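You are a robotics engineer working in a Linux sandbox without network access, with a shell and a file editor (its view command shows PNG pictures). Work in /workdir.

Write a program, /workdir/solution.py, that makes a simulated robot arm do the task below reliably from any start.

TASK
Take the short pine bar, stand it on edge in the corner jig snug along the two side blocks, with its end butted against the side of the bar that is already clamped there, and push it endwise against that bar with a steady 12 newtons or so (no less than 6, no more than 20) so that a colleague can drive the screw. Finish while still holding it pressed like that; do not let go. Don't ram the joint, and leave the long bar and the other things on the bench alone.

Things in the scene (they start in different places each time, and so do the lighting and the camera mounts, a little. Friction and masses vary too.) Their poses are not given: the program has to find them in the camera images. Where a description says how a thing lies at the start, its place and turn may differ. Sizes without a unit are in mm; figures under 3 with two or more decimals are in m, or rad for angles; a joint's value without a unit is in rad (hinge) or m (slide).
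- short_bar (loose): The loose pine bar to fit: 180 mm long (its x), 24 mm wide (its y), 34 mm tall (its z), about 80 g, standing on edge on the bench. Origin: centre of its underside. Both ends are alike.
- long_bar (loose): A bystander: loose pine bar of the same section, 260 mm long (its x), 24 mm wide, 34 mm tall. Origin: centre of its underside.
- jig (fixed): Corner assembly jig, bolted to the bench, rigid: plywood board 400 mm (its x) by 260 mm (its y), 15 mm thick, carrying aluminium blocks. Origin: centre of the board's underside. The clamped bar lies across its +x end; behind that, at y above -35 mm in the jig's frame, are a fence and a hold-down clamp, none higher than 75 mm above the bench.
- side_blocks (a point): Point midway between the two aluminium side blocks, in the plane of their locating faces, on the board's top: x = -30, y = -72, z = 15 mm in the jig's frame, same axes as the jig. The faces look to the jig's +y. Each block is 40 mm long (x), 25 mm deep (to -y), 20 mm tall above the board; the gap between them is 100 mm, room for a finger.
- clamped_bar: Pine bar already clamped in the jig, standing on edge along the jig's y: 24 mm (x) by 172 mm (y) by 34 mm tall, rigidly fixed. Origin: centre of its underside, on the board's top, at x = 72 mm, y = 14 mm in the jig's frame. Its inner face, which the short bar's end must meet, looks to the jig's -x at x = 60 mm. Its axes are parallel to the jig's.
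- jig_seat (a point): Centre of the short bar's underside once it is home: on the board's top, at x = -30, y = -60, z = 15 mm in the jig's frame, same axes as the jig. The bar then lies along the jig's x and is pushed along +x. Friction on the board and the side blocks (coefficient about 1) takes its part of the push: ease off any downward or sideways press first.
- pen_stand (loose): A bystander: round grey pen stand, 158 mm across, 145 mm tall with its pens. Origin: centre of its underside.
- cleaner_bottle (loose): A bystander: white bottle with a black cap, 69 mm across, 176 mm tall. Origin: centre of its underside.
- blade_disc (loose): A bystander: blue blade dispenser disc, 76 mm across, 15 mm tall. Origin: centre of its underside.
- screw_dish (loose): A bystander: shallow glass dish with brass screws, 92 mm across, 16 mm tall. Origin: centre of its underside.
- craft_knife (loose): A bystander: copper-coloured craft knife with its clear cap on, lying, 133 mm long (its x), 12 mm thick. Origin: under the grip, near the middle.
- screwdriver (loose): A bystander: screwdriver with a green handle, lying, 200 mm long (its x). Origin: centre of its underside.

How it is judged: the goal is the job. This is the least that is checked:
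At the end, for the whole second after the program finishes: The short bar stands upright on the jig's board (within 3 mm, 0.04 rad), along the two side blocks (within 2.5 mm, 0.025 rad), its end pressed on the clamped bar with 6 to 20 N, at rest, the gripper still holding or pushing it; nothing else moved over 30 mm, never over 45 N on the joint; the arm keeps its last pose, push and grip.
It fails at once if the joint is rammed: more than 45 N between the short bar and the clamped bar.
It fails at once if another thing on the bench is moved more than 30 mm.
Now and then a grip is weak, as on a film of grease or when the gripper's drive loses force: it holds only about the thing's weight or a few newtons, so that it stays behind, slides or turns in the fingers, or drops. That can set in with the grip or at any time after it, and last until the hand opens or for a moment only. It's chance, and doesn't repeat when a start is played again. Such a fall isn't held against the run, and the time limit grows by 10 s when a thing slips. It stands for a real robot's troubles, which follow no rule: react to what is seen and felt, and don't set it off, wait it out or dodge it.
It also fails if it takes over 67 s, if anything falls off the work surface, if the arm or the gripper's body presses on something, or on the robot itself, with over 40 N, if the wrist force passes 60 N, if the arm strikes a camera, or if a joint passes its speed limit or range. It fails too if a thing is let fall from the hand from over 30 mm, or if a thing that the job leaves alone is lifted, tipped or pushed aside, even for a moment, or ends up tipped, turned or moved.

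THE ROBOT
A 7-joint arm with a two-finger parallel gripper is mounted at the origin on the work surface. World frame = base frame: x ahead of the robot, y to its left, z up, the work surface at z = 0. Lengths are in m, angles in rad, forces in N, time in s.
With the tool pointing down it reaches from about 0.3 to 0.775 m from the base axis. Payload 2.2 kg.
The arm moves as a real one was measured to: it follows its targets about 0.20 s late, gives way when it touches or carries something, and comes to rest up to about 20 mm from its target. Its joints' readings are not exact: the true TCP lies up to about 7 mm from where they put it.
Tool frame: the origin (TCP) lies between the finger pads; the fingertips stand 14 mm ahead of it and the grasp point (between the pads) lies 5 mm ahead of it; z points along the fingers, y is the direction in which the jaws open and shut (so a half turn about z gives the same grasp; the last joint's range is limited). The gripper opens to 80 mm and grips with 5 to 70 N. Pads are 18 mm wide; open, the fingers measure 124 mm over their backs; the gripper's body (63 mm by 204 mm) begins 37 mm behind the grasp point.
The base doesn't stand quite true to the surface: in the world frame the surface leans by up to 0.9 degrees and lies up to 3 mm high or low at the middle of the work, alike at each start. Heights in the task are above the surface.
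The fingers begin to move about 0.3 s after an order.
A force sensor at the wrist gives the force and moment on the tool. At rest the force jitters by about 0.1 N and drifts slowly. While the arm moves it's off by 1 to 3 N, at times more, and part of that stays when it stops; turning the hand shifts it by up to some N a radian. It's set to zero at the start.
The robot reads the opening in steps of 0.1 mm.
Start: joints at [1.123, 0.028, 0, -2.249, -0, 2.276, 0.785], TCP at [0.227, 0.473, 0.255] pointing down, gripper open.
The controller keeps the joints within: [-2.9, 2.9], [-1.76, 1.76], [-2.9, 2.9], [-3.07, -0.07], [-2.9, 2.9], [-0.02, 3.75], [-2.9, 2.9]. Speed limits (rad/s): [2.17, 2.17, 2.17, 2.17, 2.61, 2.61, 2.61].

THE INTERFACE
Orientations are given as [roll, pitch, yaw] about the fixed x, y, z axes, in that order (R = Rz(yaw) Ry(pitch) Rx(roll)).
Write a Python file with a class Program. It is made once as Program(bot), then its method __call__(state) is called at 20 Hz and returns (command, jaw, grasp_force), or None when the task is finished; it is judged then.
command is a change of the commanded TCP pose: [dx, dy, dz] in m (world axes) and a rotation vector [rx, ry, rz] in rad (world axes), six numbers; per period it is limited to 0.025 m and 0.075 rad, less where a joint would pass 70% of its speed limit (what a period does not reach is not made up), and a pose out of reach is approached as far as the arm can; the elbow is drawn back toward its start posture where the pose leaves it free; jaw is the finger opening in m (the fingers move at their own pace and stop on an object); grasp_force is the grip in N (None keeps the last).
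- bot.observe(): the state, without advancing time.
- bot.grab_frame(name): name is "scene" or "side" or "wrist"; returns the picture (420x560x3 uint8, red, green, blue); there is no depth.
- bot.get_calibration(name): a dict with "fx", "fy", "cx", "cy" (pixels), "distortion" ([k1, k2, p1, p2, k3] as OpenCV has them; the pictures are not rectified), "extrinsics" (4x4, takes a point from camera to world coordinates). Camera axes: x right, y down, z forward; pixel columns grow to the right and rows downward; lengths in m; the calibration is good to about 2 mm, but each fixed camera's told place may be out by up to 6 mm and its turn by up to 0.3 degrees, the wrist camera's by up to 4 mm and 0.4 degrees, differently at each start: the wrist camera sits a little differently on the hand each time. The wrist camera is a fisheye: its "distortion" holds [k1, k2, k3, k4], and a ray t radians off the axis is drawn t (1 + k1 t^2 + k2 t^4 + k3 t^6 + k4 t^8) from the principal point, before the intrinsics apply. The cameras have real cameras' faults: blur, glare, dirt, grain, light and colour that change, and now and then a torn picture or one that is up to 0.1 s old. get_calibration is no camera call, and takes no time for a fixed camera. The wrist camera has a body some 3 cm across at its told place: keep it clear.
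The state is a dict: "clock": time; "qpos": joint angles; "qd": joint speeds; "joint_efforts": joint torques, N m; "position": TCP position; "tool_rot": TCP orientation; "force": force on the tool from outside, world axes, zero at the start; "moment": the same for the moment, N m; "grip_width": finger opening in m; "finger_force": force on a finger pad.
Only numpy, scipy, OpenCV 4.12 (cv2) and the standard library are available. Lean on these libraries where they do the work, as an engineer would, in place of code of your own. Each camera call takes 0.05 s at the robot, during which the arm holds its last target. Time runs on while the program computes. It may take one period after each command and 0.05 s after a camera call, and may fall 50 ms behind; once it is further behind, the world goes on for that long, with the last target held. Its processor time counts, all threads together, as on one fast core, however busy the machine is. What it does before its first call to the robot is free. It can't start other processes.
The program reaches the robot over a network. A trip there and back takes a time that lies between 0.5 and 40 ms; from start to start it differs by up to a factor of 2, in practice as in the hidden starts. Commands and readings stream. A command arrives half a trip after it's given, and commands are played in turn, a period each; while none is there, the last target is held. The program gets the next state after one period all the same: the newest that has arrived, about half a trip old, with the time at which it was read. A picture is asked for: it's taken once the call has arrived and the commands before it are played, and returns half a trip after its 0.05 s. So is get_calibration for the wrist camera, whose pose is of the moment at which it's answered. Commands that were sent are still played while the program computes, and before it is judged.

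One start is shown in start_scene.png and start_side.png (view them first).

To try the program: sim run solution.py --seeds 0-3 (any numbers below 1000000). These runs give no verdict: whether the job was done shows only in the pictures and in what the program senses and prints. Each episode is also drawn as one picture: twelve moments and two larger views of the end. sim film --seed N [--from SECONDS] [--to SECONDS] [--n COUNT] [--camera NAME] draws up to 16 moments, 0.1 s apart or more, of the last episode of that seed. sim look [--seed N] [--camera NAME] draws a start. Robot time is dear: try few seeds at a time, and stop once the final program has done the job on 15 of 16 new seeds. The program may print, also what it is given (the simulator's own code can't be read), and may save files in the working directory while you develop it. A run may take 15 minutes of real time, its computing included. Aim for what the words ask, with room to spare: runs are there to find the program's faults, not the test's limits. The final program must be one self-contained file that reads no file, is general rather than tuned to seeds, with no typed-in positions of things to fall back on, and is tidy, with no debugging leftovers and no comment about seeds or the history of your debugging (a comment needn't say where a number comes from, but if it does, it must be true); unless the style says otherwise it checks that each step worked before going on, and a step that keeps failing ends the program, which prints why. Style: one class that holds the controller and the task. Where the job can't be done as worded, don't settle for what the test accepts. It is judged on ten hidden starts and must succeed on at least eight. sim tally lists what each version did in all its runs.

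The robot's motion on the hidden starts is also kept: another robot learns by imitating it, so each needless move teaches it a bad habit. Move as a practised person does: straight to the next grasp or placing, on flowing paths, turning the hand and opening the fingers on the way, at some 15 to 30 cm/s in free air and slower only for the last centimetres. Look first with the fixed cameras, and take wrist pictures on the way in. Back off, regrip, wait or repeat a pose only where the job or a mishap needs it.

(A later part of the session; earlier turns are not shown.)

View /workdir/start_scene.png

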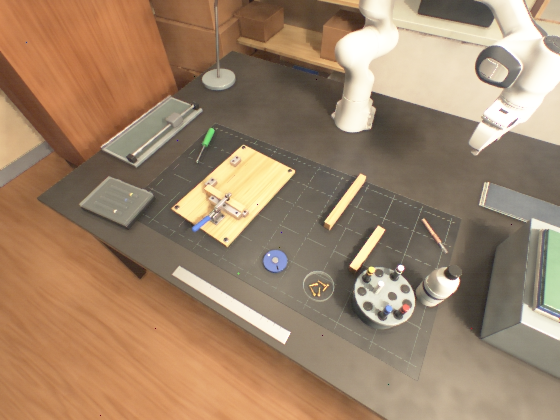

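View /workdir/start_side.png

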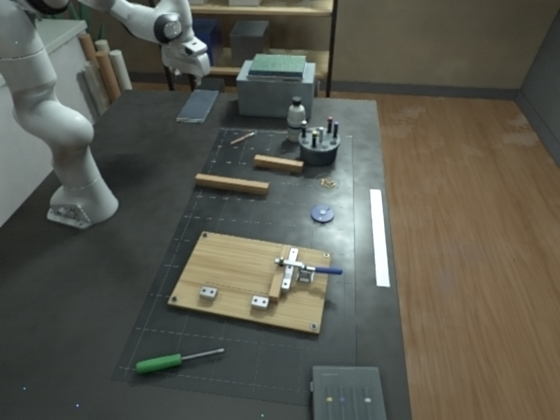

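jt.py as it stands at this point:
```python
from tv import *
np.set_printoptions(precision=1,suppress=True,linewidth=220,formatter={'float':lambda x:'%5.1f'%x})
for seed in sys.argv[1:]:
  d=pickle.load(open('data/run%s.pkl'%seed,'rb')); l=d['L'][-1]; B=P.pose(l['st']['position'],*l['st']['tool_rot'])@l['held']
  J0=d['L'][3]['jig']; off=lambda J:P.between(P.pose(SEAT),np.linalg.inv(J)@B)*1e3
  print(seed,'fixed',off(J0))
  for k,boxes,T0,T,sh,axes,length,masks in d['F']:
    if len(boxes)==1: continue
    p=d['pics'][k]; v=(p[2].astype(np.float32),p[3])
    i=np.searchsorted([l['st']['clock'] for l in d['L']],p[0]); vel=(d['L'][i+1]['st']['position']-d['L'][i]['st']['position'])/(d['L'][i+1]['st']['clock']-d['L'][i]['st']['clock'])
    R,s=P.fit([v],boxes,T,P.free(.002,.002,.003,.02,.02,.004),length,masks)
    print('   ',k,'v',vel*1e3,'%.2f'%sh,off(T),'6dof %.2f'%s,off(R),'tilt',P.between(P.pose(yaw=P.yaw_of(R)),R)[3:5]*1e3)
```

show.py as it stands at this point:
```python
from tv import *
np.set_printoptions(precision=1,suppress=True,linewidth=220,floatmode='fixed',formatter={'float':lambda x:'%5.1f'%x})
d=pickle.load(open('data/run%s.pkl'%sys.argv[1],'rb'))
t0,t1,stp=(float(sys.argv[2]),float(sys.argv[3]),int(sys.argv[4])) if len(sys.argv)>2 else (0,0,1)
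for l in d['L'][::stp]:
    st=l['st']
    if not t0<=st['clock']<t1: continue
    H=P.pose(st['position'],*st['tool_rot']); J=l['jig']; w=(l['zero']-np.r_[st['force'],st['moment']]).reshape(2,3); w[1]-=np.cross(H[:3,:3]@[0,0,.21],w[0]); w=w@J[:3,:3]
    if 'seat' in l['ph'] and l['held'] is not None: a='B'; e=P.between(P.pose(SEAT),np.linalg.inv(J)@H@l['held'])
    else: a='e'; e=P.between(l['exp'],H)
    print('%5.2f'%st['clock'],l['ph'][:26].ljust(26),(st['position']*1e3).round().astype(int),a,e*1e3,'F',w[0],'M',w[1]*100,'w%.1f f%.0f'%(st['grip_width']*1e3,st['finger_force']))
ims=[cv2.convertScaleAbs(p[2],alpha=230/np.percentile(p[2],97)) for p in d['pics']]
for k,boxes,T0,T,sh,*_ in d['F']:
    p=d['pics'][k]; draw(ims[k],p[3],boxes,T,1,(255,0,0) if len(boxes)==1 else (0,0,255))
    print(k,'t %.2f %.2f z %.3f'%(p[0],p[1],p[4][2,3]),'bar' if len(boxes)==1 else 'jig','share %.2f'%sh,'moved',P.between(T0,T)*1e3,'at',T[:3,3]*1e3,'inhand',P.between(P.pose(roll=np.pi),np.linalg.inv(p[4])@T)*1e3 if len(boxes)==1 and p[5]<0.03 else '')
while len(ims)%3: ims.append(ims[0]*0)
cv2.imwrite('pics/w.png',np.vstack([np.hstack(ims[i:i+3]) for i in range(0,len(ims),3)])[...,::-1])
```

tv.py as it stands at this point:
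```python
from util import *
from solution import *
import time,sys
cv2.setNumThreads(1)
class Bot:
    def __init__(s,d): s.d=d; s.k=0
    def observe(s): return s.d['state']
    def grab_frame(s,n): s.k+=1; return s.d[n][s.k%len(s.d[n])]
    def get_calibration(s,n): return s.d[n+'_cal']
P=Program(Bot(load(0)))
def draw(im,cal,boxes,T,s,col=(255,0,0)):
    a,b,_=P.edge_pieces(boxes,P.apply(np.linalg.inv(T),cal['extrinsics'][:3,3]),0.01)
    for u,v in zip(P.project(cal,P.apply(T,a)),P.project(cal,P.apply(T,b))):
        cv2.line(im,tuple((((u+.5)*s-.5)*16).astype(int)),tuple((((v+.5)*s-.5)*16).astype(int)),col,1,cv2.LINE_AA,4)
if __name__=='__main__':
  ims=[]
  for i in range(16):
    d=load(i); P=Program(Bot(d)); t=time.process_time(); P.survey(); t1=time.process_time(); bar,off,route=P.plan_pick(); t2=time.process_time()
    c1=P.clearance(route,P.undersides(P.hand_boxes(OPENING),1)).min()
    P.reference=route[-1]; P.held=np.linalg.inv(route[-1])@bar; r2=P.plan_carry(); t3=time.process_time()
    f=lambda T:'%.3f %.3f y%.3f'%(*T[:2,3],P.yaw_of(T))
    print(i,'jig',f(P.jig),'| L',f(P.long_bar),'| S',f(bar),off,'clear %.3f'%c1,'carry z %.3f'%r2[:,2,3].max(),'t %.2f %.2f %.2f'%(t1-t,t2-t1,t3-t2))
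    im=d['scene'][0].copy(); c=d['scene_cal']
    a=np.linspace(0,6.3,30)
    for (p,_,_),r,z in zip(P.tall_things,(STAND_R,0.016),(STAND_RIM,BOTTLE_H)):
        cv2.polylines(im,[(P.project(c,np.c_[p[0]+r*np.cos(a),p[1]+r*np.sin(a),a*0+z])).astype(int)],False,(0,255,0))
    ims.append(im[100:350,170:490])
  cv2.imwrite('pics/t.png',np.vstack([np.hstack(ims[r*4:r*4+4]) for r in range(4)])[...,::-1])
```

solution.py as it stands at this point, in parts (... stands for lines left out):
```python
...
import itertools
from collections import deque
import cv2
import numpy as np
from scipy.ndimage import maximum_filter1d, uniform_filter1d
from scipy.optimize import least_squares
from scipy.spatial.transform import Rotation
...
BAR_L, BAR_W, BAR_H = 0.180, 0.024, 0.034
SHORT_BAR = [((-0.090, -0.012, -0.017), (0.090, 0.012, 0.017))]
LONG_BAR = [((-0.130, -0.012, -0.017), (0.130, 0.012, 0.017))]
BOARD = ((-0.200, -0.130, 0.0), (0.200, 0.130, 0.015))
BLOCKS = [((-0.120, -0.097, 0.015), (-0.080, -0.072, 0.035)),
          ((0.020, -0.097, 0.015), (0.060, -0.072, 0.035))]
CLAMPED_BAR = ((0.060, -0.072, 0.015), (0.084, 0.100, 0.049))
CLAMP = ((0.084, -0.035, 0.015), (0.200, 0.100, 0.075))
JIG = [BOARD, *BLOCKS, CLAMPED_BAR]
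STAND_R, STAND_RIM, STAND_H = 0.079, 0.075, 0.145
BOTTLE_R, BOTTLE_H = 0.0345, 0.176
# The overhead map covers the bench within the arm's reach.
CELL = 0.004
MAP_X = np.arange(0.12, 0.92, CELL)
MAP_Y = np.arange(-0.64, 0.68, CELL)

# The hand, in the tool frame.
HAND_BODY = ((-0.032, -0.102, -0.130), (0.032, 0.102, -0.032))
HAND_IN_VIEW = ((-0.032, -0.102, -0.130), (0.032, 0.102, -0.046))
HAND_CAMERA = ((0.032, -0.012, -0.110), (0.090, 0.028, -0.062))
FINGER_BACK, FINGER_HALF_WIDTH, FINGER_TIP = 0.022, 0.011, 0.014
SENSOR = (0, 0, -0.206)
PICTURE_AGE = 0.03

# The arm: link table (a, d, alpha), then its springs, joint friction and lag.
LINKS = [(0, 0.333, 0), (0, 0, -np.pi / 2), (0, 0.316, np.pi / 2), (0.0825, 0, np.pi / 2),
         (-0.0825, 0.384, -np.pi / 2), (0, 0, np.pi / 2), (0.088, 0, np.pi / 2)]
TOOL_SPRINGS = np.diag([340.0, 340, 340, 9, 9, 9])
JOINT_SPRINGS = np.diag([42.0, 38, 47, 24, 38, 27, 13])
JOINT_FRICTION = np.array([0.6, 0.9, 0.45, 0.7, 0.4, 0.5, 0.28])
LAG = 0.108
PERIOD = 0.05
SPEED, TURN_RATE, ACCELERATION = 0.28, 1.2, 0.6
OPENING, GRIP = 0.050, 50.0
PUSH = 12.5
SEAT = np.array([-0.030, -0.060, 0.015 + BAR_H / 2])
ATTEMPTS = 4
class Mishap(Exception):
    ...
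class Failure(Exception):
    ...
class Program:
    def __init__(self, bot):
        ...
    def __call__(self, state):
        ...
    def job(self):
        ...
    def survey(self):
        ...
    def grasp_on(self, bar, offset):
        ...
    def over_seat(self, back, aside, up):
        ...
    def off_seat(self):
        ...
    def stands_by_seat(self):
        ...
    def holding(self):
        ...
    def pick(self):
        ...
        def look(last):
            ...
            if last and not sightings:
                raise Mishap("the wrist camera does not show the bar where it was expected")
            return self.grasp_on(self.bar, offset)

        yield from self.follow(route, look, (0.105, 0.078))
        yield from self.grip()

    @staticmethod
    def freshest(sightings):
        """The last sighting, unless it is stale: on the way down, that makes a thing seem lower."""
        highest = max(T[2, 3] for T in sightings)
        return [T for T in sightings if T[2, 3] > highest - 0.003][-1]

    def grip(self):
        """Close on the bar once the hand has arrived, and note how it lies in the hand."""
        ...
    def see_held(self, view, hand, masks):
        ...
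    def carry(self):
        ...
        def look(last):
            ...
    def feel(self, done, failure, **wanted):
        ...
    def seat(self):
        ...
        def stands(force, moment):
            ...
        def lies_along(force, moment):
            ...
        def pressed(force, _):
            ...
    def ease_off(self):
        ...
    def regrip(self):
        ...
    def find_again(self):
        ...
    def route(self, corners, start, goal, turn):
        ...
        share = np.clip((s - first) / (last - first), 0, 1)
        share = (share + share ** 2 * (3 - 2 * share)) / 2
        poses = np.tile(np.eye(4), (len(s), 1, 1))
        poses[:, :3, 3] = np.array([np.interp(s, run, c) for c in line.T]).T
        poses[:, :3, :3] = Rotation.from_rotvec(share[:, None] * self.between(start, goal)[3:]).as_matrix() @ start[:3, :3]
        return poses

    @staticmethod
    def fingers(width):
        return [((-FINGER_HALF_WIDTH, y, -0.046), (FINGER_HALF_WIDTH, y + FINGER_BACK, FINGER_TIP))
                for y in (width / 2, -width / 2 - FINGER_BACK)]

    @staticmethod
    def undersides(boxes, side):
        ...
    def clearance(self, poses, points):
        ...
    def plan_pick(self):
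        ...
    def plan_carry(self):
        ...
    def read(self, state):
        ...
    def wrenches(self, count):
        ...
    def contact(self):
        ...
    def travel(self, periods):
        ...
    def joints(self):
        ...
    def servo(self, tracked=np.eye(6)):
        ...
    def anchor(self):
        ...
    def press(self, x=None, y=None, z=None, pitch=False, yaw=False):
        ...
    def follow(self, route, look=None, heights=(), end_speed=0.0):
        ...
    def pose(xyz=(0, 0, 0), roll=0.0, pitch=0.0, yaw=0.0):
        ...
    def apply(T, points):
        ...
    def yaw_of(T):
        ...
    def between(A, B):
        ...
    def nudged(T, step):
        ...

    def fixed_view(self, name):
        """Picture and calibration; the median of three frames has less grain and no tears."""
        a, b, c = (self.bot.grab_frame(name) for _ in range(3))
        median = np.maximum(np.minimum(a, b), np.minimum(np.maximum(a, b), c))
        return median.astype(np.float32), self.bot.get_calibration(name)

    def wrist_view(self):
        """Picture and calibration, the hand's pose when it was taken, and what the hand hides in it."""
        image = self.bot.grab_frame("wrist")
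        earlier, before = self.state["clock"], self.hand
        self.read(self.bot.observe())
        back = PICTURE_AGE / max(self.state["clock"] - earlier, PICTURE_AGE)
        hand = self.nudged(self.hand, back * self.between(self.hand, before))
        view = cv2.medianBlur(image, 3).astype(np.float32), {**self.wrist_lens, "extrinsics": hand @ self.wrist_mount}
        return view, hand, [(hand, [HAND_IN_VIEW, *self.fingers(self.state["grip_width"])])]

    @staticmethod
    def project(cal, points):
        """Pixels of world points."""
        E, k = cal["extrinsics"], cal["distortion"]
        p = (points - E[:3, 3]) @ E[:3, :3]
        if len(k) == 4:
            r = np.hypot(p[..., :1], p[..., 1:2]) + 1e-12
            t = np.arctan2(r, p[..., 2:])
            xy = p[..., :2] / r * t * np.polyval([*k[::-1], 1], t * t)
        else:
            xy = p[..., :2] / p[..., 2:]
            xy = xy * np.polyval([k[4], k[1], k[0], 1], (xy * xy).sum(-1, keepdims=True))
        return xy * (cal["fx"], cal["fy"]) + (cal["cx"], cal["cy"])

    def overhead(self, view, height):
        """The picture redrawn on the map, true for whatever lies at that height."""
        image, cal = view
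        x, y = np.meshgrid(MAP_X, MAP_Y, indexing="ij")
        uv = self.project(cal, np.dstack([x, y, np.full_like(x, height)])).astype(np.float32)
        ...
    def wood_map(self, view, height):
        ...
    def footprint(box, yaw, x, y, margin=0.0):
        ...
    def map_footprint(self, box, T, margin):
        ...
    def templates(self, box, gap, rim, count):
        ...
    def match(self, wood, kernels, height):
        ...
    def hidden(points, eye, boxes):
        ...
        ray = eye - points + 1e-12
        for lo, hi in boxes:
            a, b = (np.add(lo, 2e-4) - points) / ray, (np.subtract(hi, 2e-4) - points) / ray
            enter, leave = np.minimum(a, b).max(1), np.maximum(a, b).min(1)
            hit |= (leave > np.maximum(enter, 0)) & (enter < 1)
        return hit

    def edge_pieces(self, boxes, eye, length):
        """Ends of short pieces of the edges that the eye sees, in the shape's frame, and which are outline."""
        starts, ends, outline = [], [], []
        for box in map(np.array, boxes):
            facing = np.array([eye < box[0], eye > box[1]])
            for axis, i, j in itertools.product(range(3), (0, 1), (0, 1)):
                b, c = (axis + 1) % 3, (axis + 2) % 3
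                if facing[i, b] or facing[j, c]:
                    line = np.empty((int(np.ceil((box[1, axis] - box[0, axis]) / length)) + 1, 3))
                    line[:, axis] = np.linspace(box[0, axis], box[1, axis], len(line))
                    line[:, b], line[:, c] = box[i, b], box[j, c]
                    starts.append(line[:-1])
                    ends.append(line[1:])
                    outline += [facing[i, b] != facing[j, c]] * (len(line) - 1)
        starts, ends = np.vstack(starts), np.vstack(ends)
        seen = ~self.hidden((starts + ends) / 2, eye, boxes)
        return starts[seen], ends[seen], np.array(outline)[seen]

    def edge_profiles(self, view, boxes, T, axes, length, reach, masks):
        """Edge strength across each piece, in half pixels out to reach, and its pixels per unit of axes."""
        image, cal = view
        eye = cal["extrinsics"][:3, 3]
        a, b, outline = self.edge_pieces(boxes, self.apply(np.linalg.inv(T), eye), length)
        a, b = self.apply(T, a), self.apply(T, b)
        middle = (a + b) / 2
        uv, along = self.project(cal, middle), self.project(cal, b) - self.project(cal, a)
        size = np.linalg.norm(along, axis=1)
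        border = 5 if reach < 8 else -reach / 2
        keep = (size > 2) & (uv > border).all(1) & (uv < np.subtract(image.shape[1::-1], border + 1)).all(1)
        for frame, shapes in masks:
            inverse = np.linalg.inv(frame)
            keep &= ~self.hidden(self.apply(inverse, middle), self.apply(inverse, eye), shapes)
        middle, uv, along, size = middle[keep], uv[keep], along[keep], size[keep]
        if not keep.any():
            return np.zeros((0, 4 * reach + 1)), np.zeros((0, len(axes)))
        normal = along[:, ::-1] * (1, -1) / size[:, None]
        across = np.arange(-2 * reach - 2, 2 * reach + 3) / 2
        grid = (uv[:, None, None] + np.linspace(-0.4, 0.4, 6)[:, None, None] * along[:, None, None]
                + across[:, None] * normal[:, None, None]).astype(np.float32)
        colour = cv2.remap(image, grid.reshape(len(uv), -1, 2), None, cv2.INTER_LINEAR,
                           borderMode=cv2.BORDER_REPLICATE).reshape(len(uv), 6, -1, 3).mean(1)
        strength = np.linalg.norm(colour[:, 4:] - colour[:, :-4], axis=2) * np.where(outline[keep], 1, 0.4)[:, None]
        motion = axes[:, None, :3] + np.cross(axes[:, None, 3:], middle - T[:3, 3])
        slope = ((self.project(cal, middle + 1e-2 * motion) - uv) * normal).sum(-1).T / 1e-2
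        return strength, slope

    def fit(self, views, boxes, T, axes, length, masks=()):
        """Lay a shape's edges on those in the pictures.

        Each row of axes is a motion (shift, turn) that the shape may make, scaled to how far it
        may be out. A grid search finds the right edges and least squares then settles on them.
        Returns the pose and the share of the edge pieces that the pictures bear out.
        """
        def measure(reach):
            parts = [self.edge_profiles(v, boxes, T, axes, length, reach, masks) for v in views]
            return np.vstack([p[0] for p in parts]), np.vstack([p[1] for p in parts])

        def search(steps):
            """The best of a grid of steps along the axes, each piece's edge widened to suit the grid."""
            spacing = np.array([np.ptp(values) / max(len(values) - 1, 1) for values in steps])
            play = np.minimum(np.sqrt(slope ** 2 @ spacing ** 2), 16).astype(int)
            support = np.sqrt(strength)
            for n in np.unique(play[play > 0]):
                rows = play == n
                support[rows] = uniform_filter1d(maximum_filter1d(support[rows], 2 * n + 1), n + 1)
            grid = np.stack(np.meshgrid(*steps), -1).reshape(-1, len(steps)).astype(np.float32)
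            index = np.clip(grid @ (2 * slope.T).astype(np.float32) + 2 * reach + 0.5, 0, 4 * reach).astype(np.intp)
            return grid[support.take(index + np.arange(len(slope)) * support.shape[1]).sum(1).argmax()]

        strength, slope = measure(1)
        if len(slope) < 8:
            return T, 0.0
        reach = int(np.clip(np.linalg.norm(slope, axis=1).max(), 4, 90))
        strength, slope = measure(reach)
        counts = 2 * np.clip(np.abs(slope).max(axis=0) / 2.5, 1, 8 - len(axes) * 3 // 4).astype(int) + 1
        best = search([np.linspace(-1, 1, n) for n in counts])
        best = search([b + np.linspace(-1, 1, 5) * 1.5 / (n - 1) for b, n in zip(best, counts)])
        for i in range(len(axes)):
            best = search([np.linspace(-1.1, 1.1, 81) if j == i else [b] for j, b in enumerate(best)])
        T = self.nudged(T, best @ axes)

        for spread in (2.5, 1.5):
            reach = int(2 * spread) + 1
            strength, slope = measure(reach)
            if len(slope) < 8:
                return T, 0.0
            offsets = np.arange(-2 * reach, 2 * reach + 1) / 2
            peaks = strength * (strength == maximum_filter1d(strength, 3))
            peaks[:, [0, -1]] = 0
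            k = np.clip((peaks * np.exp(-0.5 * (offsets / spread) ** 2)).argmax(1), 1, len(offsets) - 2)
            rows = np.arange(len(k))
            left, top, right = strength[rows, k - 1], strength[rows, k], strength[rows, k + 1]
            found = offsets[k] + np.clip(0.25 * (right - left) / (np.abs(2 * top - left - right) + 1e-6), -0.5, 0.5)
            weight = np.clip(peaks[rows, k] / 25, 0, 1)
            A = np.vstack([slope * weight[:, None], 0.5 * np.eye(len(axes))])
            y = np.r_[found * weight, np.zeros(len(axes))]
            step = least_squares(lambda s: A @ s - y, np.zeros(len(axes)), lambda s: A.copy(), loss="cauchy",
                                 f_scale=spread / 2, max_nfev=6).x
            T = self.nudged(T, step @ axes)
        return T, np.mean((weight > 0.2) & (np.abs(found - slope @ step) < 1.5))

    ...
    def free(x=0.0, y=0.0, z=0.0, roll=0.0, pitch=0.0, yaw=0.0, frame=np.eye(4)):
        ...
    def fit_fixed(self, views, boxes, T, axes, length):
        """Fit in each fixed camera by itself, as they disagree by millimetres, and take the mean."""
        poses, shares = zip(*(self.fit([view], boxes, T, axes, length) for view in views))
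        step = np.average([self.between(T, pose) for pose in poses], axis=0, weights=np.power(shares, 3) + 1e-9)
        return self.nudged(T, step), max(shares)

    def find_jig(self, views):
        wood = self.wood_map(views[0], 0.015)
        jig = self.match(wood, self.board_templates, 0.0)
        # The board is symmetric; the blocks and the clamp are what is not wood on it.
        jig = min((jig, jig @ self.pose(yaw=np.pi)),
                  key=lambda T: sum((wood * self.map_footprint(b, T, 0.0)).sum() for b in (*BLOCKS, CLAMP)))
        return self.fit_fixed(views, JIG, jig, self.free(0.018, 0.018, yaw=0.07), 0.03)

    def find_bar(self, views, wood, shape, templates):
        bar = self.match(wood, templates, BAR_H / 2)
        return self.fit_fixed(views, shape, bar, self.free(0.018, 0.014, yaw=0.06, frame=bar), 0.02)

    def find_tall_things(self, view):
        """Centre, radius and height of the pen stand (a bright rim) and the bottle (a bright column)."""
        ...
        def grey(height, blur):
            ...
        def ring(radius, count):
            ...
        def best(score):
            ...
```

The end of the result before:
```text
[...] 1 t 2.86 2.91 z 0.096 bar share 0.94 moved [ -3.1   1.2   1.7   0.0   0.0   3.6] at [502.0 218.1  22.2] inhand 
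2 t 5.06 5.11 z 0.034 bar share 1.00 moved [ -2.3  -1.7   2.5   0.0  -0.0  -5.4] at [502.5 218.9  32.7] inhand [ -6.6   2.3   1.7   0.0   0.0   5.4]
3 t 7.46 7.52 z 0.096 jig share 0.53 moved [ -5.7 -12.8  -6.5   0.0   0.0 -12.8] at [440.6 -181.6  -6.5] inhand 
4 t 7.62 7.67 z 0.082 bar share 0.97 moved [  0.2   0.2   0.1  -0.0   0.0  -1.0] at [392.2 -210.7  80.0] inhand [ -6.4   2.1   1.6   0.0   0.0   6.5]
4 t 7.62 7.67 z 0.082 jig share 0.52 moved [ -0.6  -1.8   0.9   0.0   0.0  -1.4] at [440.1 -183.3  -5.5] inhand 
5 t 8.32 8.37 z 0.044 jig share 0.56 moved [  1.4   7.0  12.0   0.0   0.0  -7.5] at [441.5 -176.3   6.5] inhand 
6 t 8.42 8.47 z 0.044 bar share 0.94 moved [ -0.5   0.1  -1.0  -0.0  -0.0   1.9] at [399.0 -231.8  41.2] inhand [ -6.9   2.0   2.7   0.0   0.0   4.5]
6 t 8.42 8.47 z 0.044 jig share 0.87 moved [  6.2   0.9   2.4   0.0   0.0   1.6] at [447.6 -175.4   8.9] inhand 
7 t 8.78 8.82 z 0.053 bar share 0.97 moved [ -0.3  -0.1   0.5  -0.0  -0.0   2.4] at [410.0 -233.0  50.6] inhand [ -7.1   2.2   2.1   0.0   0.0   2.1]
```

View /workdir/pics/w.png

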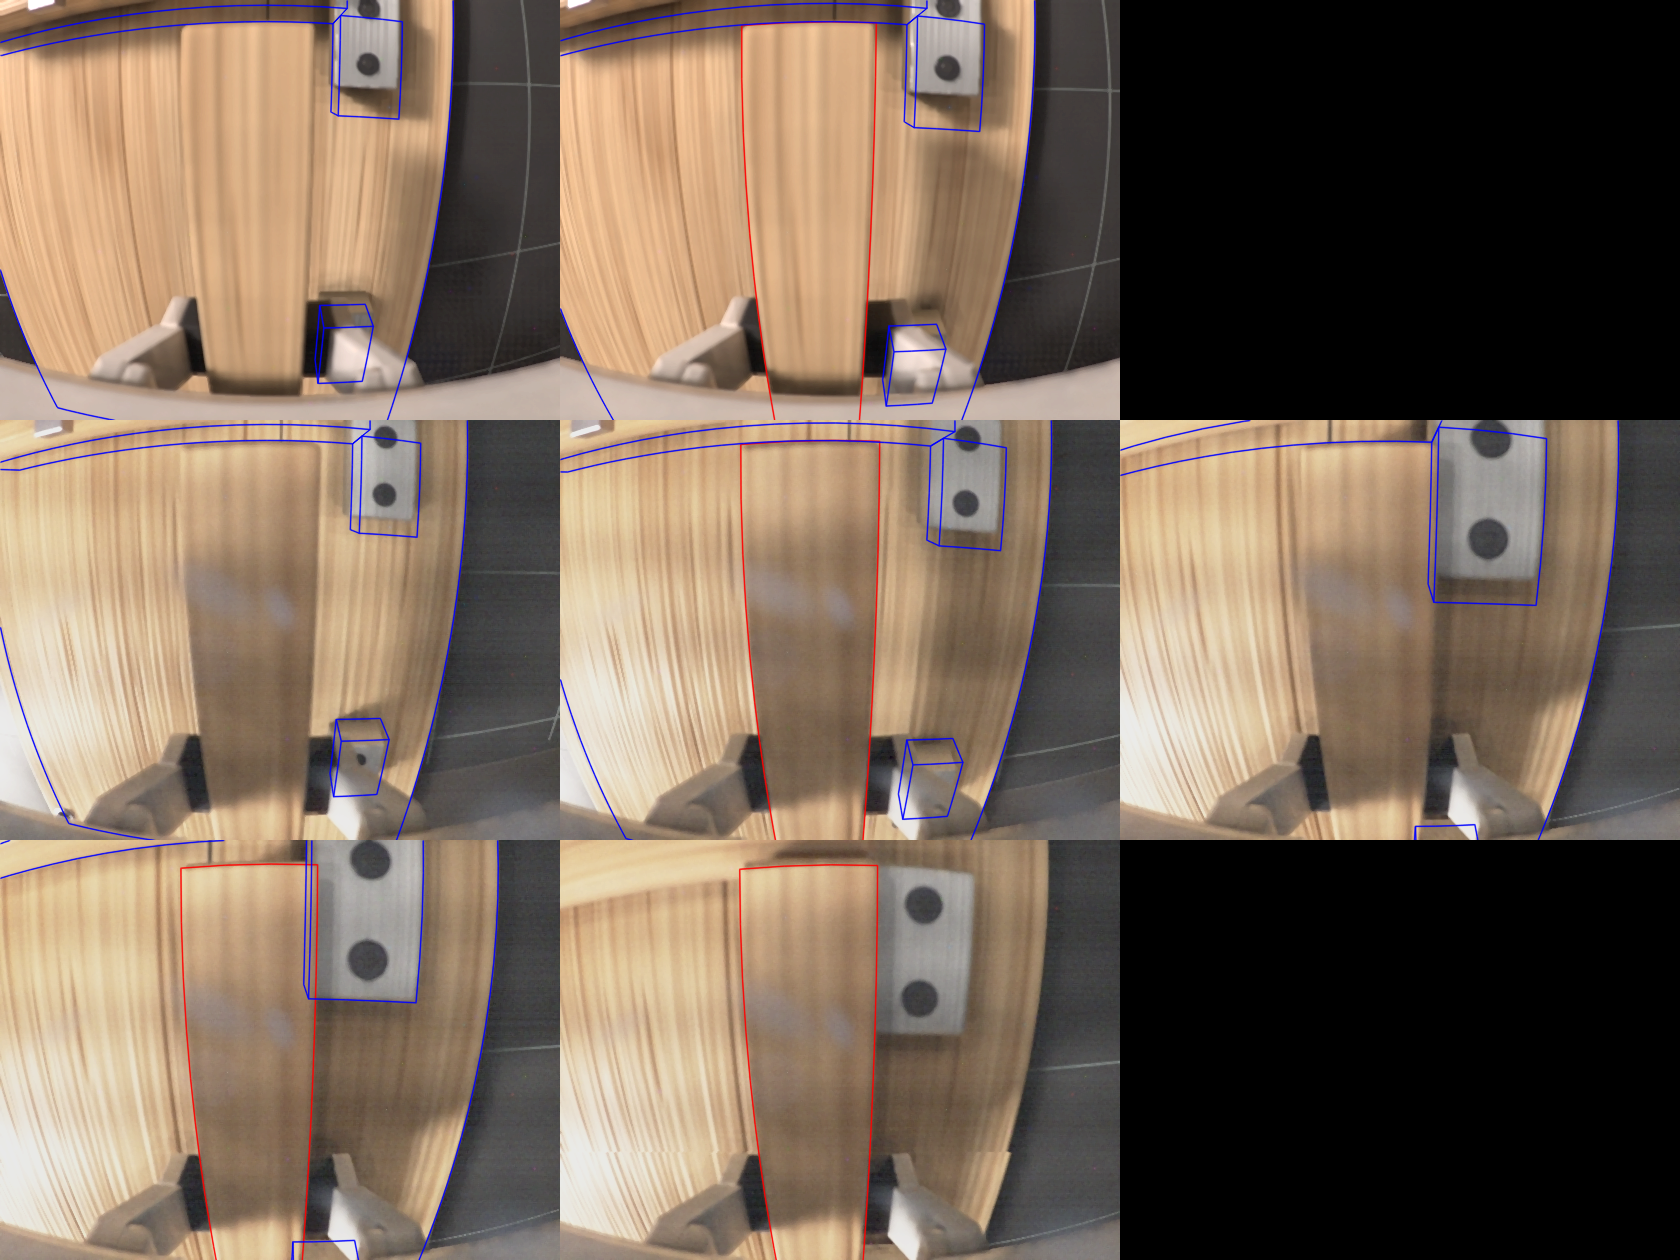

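```bash
cd /workdir; python3 - <<'E'
s=open('solution.py').read()
def rep(a,b):
    global s
    assert s.count(a)==1,(s.count(a),a)
    s=s.replace(a,b)
rep("PICTURE_AGE = 0.03","PICTURE_AGE = 0.05")
rep("HAND_IN_VIEW = ((-0.032, -0.102, -0.130), (0.032, 0.102, -0.046))\n","PALM = ((-0.032, -0.102, -0.060), (0.032, 0.102, -0.044))\n")
a=s.index('    def wrist_view'); b=s.index('    @staticmethod\n    def project')
s=s[:a]+'''    def wrist_view(self):
        """Picture, with the hand blanked out, and calibration; and the hand's pose when it was taken."""
        image = self.bot.grab_frame("wrist")
        earlier, before = self.state["clock"], self.hand
        self.read(self.bot.observe())
        back = PICTURE_AGE / max(self.state["clock"] - earlier, PICTURE_AGE)
        hand = self.nudged(self.hand, back * self.between(self.hand, before))
        view = cv2.medianBlur(image, 3).astype(np.float32), {**self.wrist_lens, "extrinsics": hand @ self.wrist_mount}
        return self.blanked(view, hand, [PALM, *self.fingers(self.state["grip_width"])]), hand

    def blanked(self, view, T, boxes):
        """The view with NaN wherever the boxes are seen."""
        image, cal = view
        mask = np.zeros(image.shape[:2], np.uint8)
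        rim = np.linspace([(0, 0), (1, 0), (1, 1), (0, 1)], [(1, 0), (1, 1), (0, 1), (0, 0)], 8, axis=1).reshape(-1, 2)
        faces = np.array([np.insert(rim, axis, side, axis=1) for axis in range(3) for side in (0, 1)])
        for lo, hi in boxes:
            for face in self.project(cal, self.apply(T, lo + faces * np.subtract(hi, lo))):
                cv2.fillPoly(mask, [face.astype(np.int32)], 1)
        image = image.copy()
        image[mask > 0] = np.nan
        return image, cal

'''+s[b:]
a=s.index('    def edge_pieces'); b=s.index('        def search(steps)')
s=s[:a]+'''    def edge_pieces(self, boxes, eye, length):
        """Short pieces of the edges that the eye sees: their ends, which are outline, and their box."""
        starts, ends, outline, owner = [], [], [], []
        for n, box in enumerate(np.array(boxes)):
            facing = np.array([eye < box[0], eye > box[1]])
            for axis, i, j in itertools.product(range(3), (0, 1), (0, 1)):
                b, c = (axis + 1) % 3, (axis + 2) % 3
                if facing[i, b] or facing[j, c]:
                    count = max(round((box[1, axis] - box[0, axis]) / length), 3)
                    line = np.empty((count + 1, 3))
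                    line[:, axis] = np.linspace(box[0, axis], box[1, axis], count + 1)
                    line[:, b], line[:, c] = box[i, b], box[j, c]
                    starts.append(line[:-1])
                    ends.append(line[1:])
                    outline += [facing[i, b] != facing[j, c]] * count
                    owner += [n] * count
        starts, ends = np.vstack(starts), np.vstack(ends)
        seen = ~self.hidden((starts + ends) / 2, eye, boxes)
        return starts[seen], ends[seen], np.array(outline)[seen], np.array(owner)[seen]

    def edge_profiles(self, view, boxes, T, axes, length, reach, signs):
        """Edge strength across each piece, in half pixels out to reach, and its pixels per unit of axes."""
        image, cal = view
        a, b, outline, owner = self.edge_pieces(boxes, self.apply(np.linalg.inv(T), cal["extrinsics"][:3, 3]), length)
        a, b = self.apply(T, a), self.apply(T, b)
        middle = (a + b) / 2
        uv, along = self.project(cal, middle), self.project(cal, b) - self.project(cal, a)
        size = np.linalg.norm(along, axis=1) + 1e-9
        normal = along[:, ::-1] * (1, -1) / size[:, None]
        inward = self.project(cal, middle + 0.01 * (self.apply(T, np.mean(boxes, axis=1))[owner] - middle)) - uv
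        normal *= np.where((inward * normal).sum(1) < 0, -1, 1)[:, None]
        across = np.arange(-2 * reach - 2, 2 * reach + 3) / 2
        grid = (uv[:, None, None] + np.linspace(-0.4, 0.4, 6)[:, None, None] * along[:, None, None]
                + across[:, None] * normal[:, None, None]).astype(np.float32)
        colour = cv2.remap(image, grid.reshape(len(uv), -1, 2), None, cv2.INTER_LINEAR,
                           borderValue=(np.nan,) * 3).reshape(len(uv), 6, -1, 3).mean(1)
        if signs is None:
            strength = np.linalg.norm(colour[:, 4:] - colour[:, :-4], axis=2) * np.where(outline, 1, 0.4)[:, None]
        else:
            warmth = 1000 * (colour[..., 0] - colour[..., 2]) / (colour.sum(axis=2) + 150)
            strength = (warmth[:, 4:] - warmth[:, :-4]) * np.where(outline, np.take(signs, owner), np.nan)[:, None]
        keep = (size > 1.5) & (np.isfinite(strength).mean(axis=1) > (0.9 if reach < 6 else 0.2))
        motion = axes[:, None, :3] + np.cross(axes[:, None, 3:], middle - T[:3, 3])
        slope = ((self.project(cal, middle + 1e-2 * motion) - uv) * normal).sum(-1).T / 1e-2
        return np.fmax(strength[keep], 0), slope[keep]

    def fit(self, view, boxes, T, axes, length, signs=None):
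        """Lay a shape's edges, cut into pieces of the given length, on those in a picture.

        Each row of axes is a motion (shift, turn) that the shape may make, scaled to how far it
        may be out. With signs, only outlines count, and only where the box is more wood-coloured
        (+1) or less so (-1) than what is round it: shadows do not mislead that. A grid search finds
        the right edges and least squares then settles on them. Returns the pose and the share of
        the pieces that the picture bears out.
        """
        def measure(reach):
            return self.edge_profiles(view, boxes, T, axes, length, reach, signs)

'''+s[b:]
rep("self.fit([view], boxes, T, axes, length) for view","self.fit(view, boxes, T, axes, length) for view")
rep("best = search([b + np.linspace(-1, 1, 5) * 1.5 / (n - 1) for b, n in zip(best, counts)])","best = search([b + np.linspace(-1, 1, 5 if len(axes) < 5 else 3) * 1.2 / (n - 1) for b, n in zip(best, counts)])")
rep("8 - len(axes) * 3 // 4)","(6 if len(axes) < 4 else 5 if len(axes) < 5 else 1))")
rep('''        return [((-FINGER_HALF_WIDTH, y, -0.046), (FINGER_HALF_WIDTH, y + FINGER_BACK, FINGER_TIP))
                for y in (width / 2, -width / 2 - FINGER_BACK)]''','''        """Boxes round the two fingers, at that opening."""
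        return [((-0.011, y, -0.046), (0.011, y + back, reach))
                for back, reach in ((0.022, 0.014), (0.034, -0.016)) for y in (width / 2 + 0.001, -width / 2 - 0.001 - back)]''')
rep("FINGER_BACK, FINGER_HALF_WIDTH, FINGER_TIP = 0.022, 0.011, 0.014\n","")
rep('''    def find_bar(self''','''    def see_jig(self, view, hand):
        """The jig's full pose from a wrist picture, from the outlines of the board and the blocks."""
        view = self.blanked(view, hand @ self.held, [((-0.093, -0.013, -0.017), (0.093, 0.013, 0.018))])
        view = self.blanked(view, self.jig, [((0.064, -0.070, 0.015), (0.084, 0.100, 0.049))])
        shape, signs = [BOARD, *BLOCKS], (1, -1, -1)
        # Turns are taken about the seat, so that they leave it in place.
        shape, jig = np.array(shape) - SEAT, self.jig @ self.pose(SEAT)
        jig, _ = self.fit(view, shape, jig, self.free(0.016, 0.014, 0.010, yaw=0.025), 0.025, signs)
        jig, share = self.fit(view, shape, jig, self.free(0.002, 0.002, 0.003, 0.025, 0.012, 0.006), 0.025, signs)
        return jig @ self.pose(-SEAT), share

    def find_bar(self''')
open('solution.py','w').write(s)
E
sed -i 's/a,b,_=P.edge_pieces/a,b,*_=P.edge_pieces/' tv.py
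cat > jt.py <<'E'
from tv import *
np.set_printoptions(precision=1,suppress=True,linewidth=220,formatter={'float':lambda x:'%5.1f'%x})
ims=[]
for seed in sys.argv[1:]:
  d=pickle.load(open('data/run%s.pkl'%seed,'rb')); l=d['L'][-1]; B=P.pose(l['st']['position'],*l['st']['tool_rot'])@l['held']
  J0=d['L'][3]['jig']; off=lambda J:P.between(P.pose(SEAT),np.linalg.inv(J)@B)*1e3
  print(seed,'fixed',off(J0))
  for k in sorted({f[0] for f in d['F'] if len(f[1])>1})[:2]:
    p=d['pics'][k]; v=P.blanked((p[2].astype(np.float32),p[3]),p[4],[PALM,*P.fingers(p[5])]); P.held=l['held']; P.jig=J0
    t=time.process_time(); R,s=P.see_jig(v,p[4]); t=time.process_time()-t
    print('   ',k,'z%.3f t %.3f %.2f'%(p[4][2,3],t,s),off(R),'tilt',P.between(P.pose(yaw=P.yaw_of(R)),R)[3:5]*1e3)
    im=p[2].copy(); im[np.isnan(v[0][...,0]),1]//=2; draw(im,p[3],JIG,R,1,(0,0,255)); ims.append(im)
while len(ims)%4: ims.append(ims[0]*0)
cv2.imwrite('pics/w.png',np.vstack([np.hstack(ims[i:i+4]) for i in range(0,len(ims),4)])[...,::-1])
E
python3 jt.py 2 3 4 5 6 7 8
```

View /workdir/pics/w.png

```text
2 fixed [  0.0 -11.7   8.0   9.2  -8.0 -18.3]
    3 z0.098 t 0.100 0.94 [  2.4   1.8   4.0  37.5 -11.9   6.2] tilt [-26.1  11.2]
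    4 z0.082 t 0.143 0.97 [  2.8   1.8   3.2  36.0  -5.8   3.4] tilt [-26.3   4.8]
3 fixed [  1.1  -5.3   8.2   0.6 -19.0 -17.4]
    3 z0.101 t 0.120 0.85 [  0.4   2.1   4.7  33.2 -34.3   4.7] tilt [-32.7  14.5]
    4 z0.083 t 0.130 0.59 [  0.7   5.9  14.7  77.0 -39.0   6.2] tilt [-76.7  18.1]
4 fixed [  9.4  -2.2   3.9  12.5 -15.7 -14.1]
    3 z0.098 t 0.089 0.70 [ -1.7   2.8  11.0  63.5 -25.0   6.1] tilt [-46.6  22.6]
    4 z0.084 t 0.088 0.77 [ -0.7   4.8  10.5  38.9 -12.3   0.9] tilt [-26.2   3.8]
5 fixed [  7.0  -2.8   4.8   3.8 -16.2 -17.6]
    3 z0.096 t 0.089 0.75 [ -0.3   4.3   7.0   3.4 -22.4   6.1] tilt [  1.5   6.1]
    4 z0.082 t 0.091 0.67 [  0.9   5.2  17.0  77.5   2.6  -7.6] tilt [-75.6  -8.0]
6 fixed [  0.6  -6.3  10.1   2.6  -1.5  -6.9]
    3 z0.096 t 0.078 0.74 [ -0.7   5.3  15.1  17.4  -6.3   5.5] tilt [-14.4   6.0]
    4 z0.082 t 0.087 0.62 [ -0.7   4.6  16.6  63.0 -36.4  27.2] tilt [-56.8  40.5]
7 fixed [  9.9  -4.5   8.7   9.0  -1.9  -8.5]
    3 z0.100 t 0.111 0.92 [ -0.9   0.4   4.8  31.6 -11.3   7.4] tilt [-20.6  13.3]
    4 z0.081 t 0.124 0.70 [ -2.3   4.3  14.2  69.0 -45.0  28.3] tilt [-50.9  53.7]
8 fixed [  0.3  -1.3   9.9   5.4   9.1 -12.0]
    3 z0.096 t 0.127 0.95 [ -0.7   2.0   9.3  35.8  -5.9  11.5] tilt [-32.5  10.2]
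    4 z0.082 t 0.122 0.90 [ -0.9   1.7   8.5  42.9 -20.7  21.0] tilt [-41.6  24.0]
```

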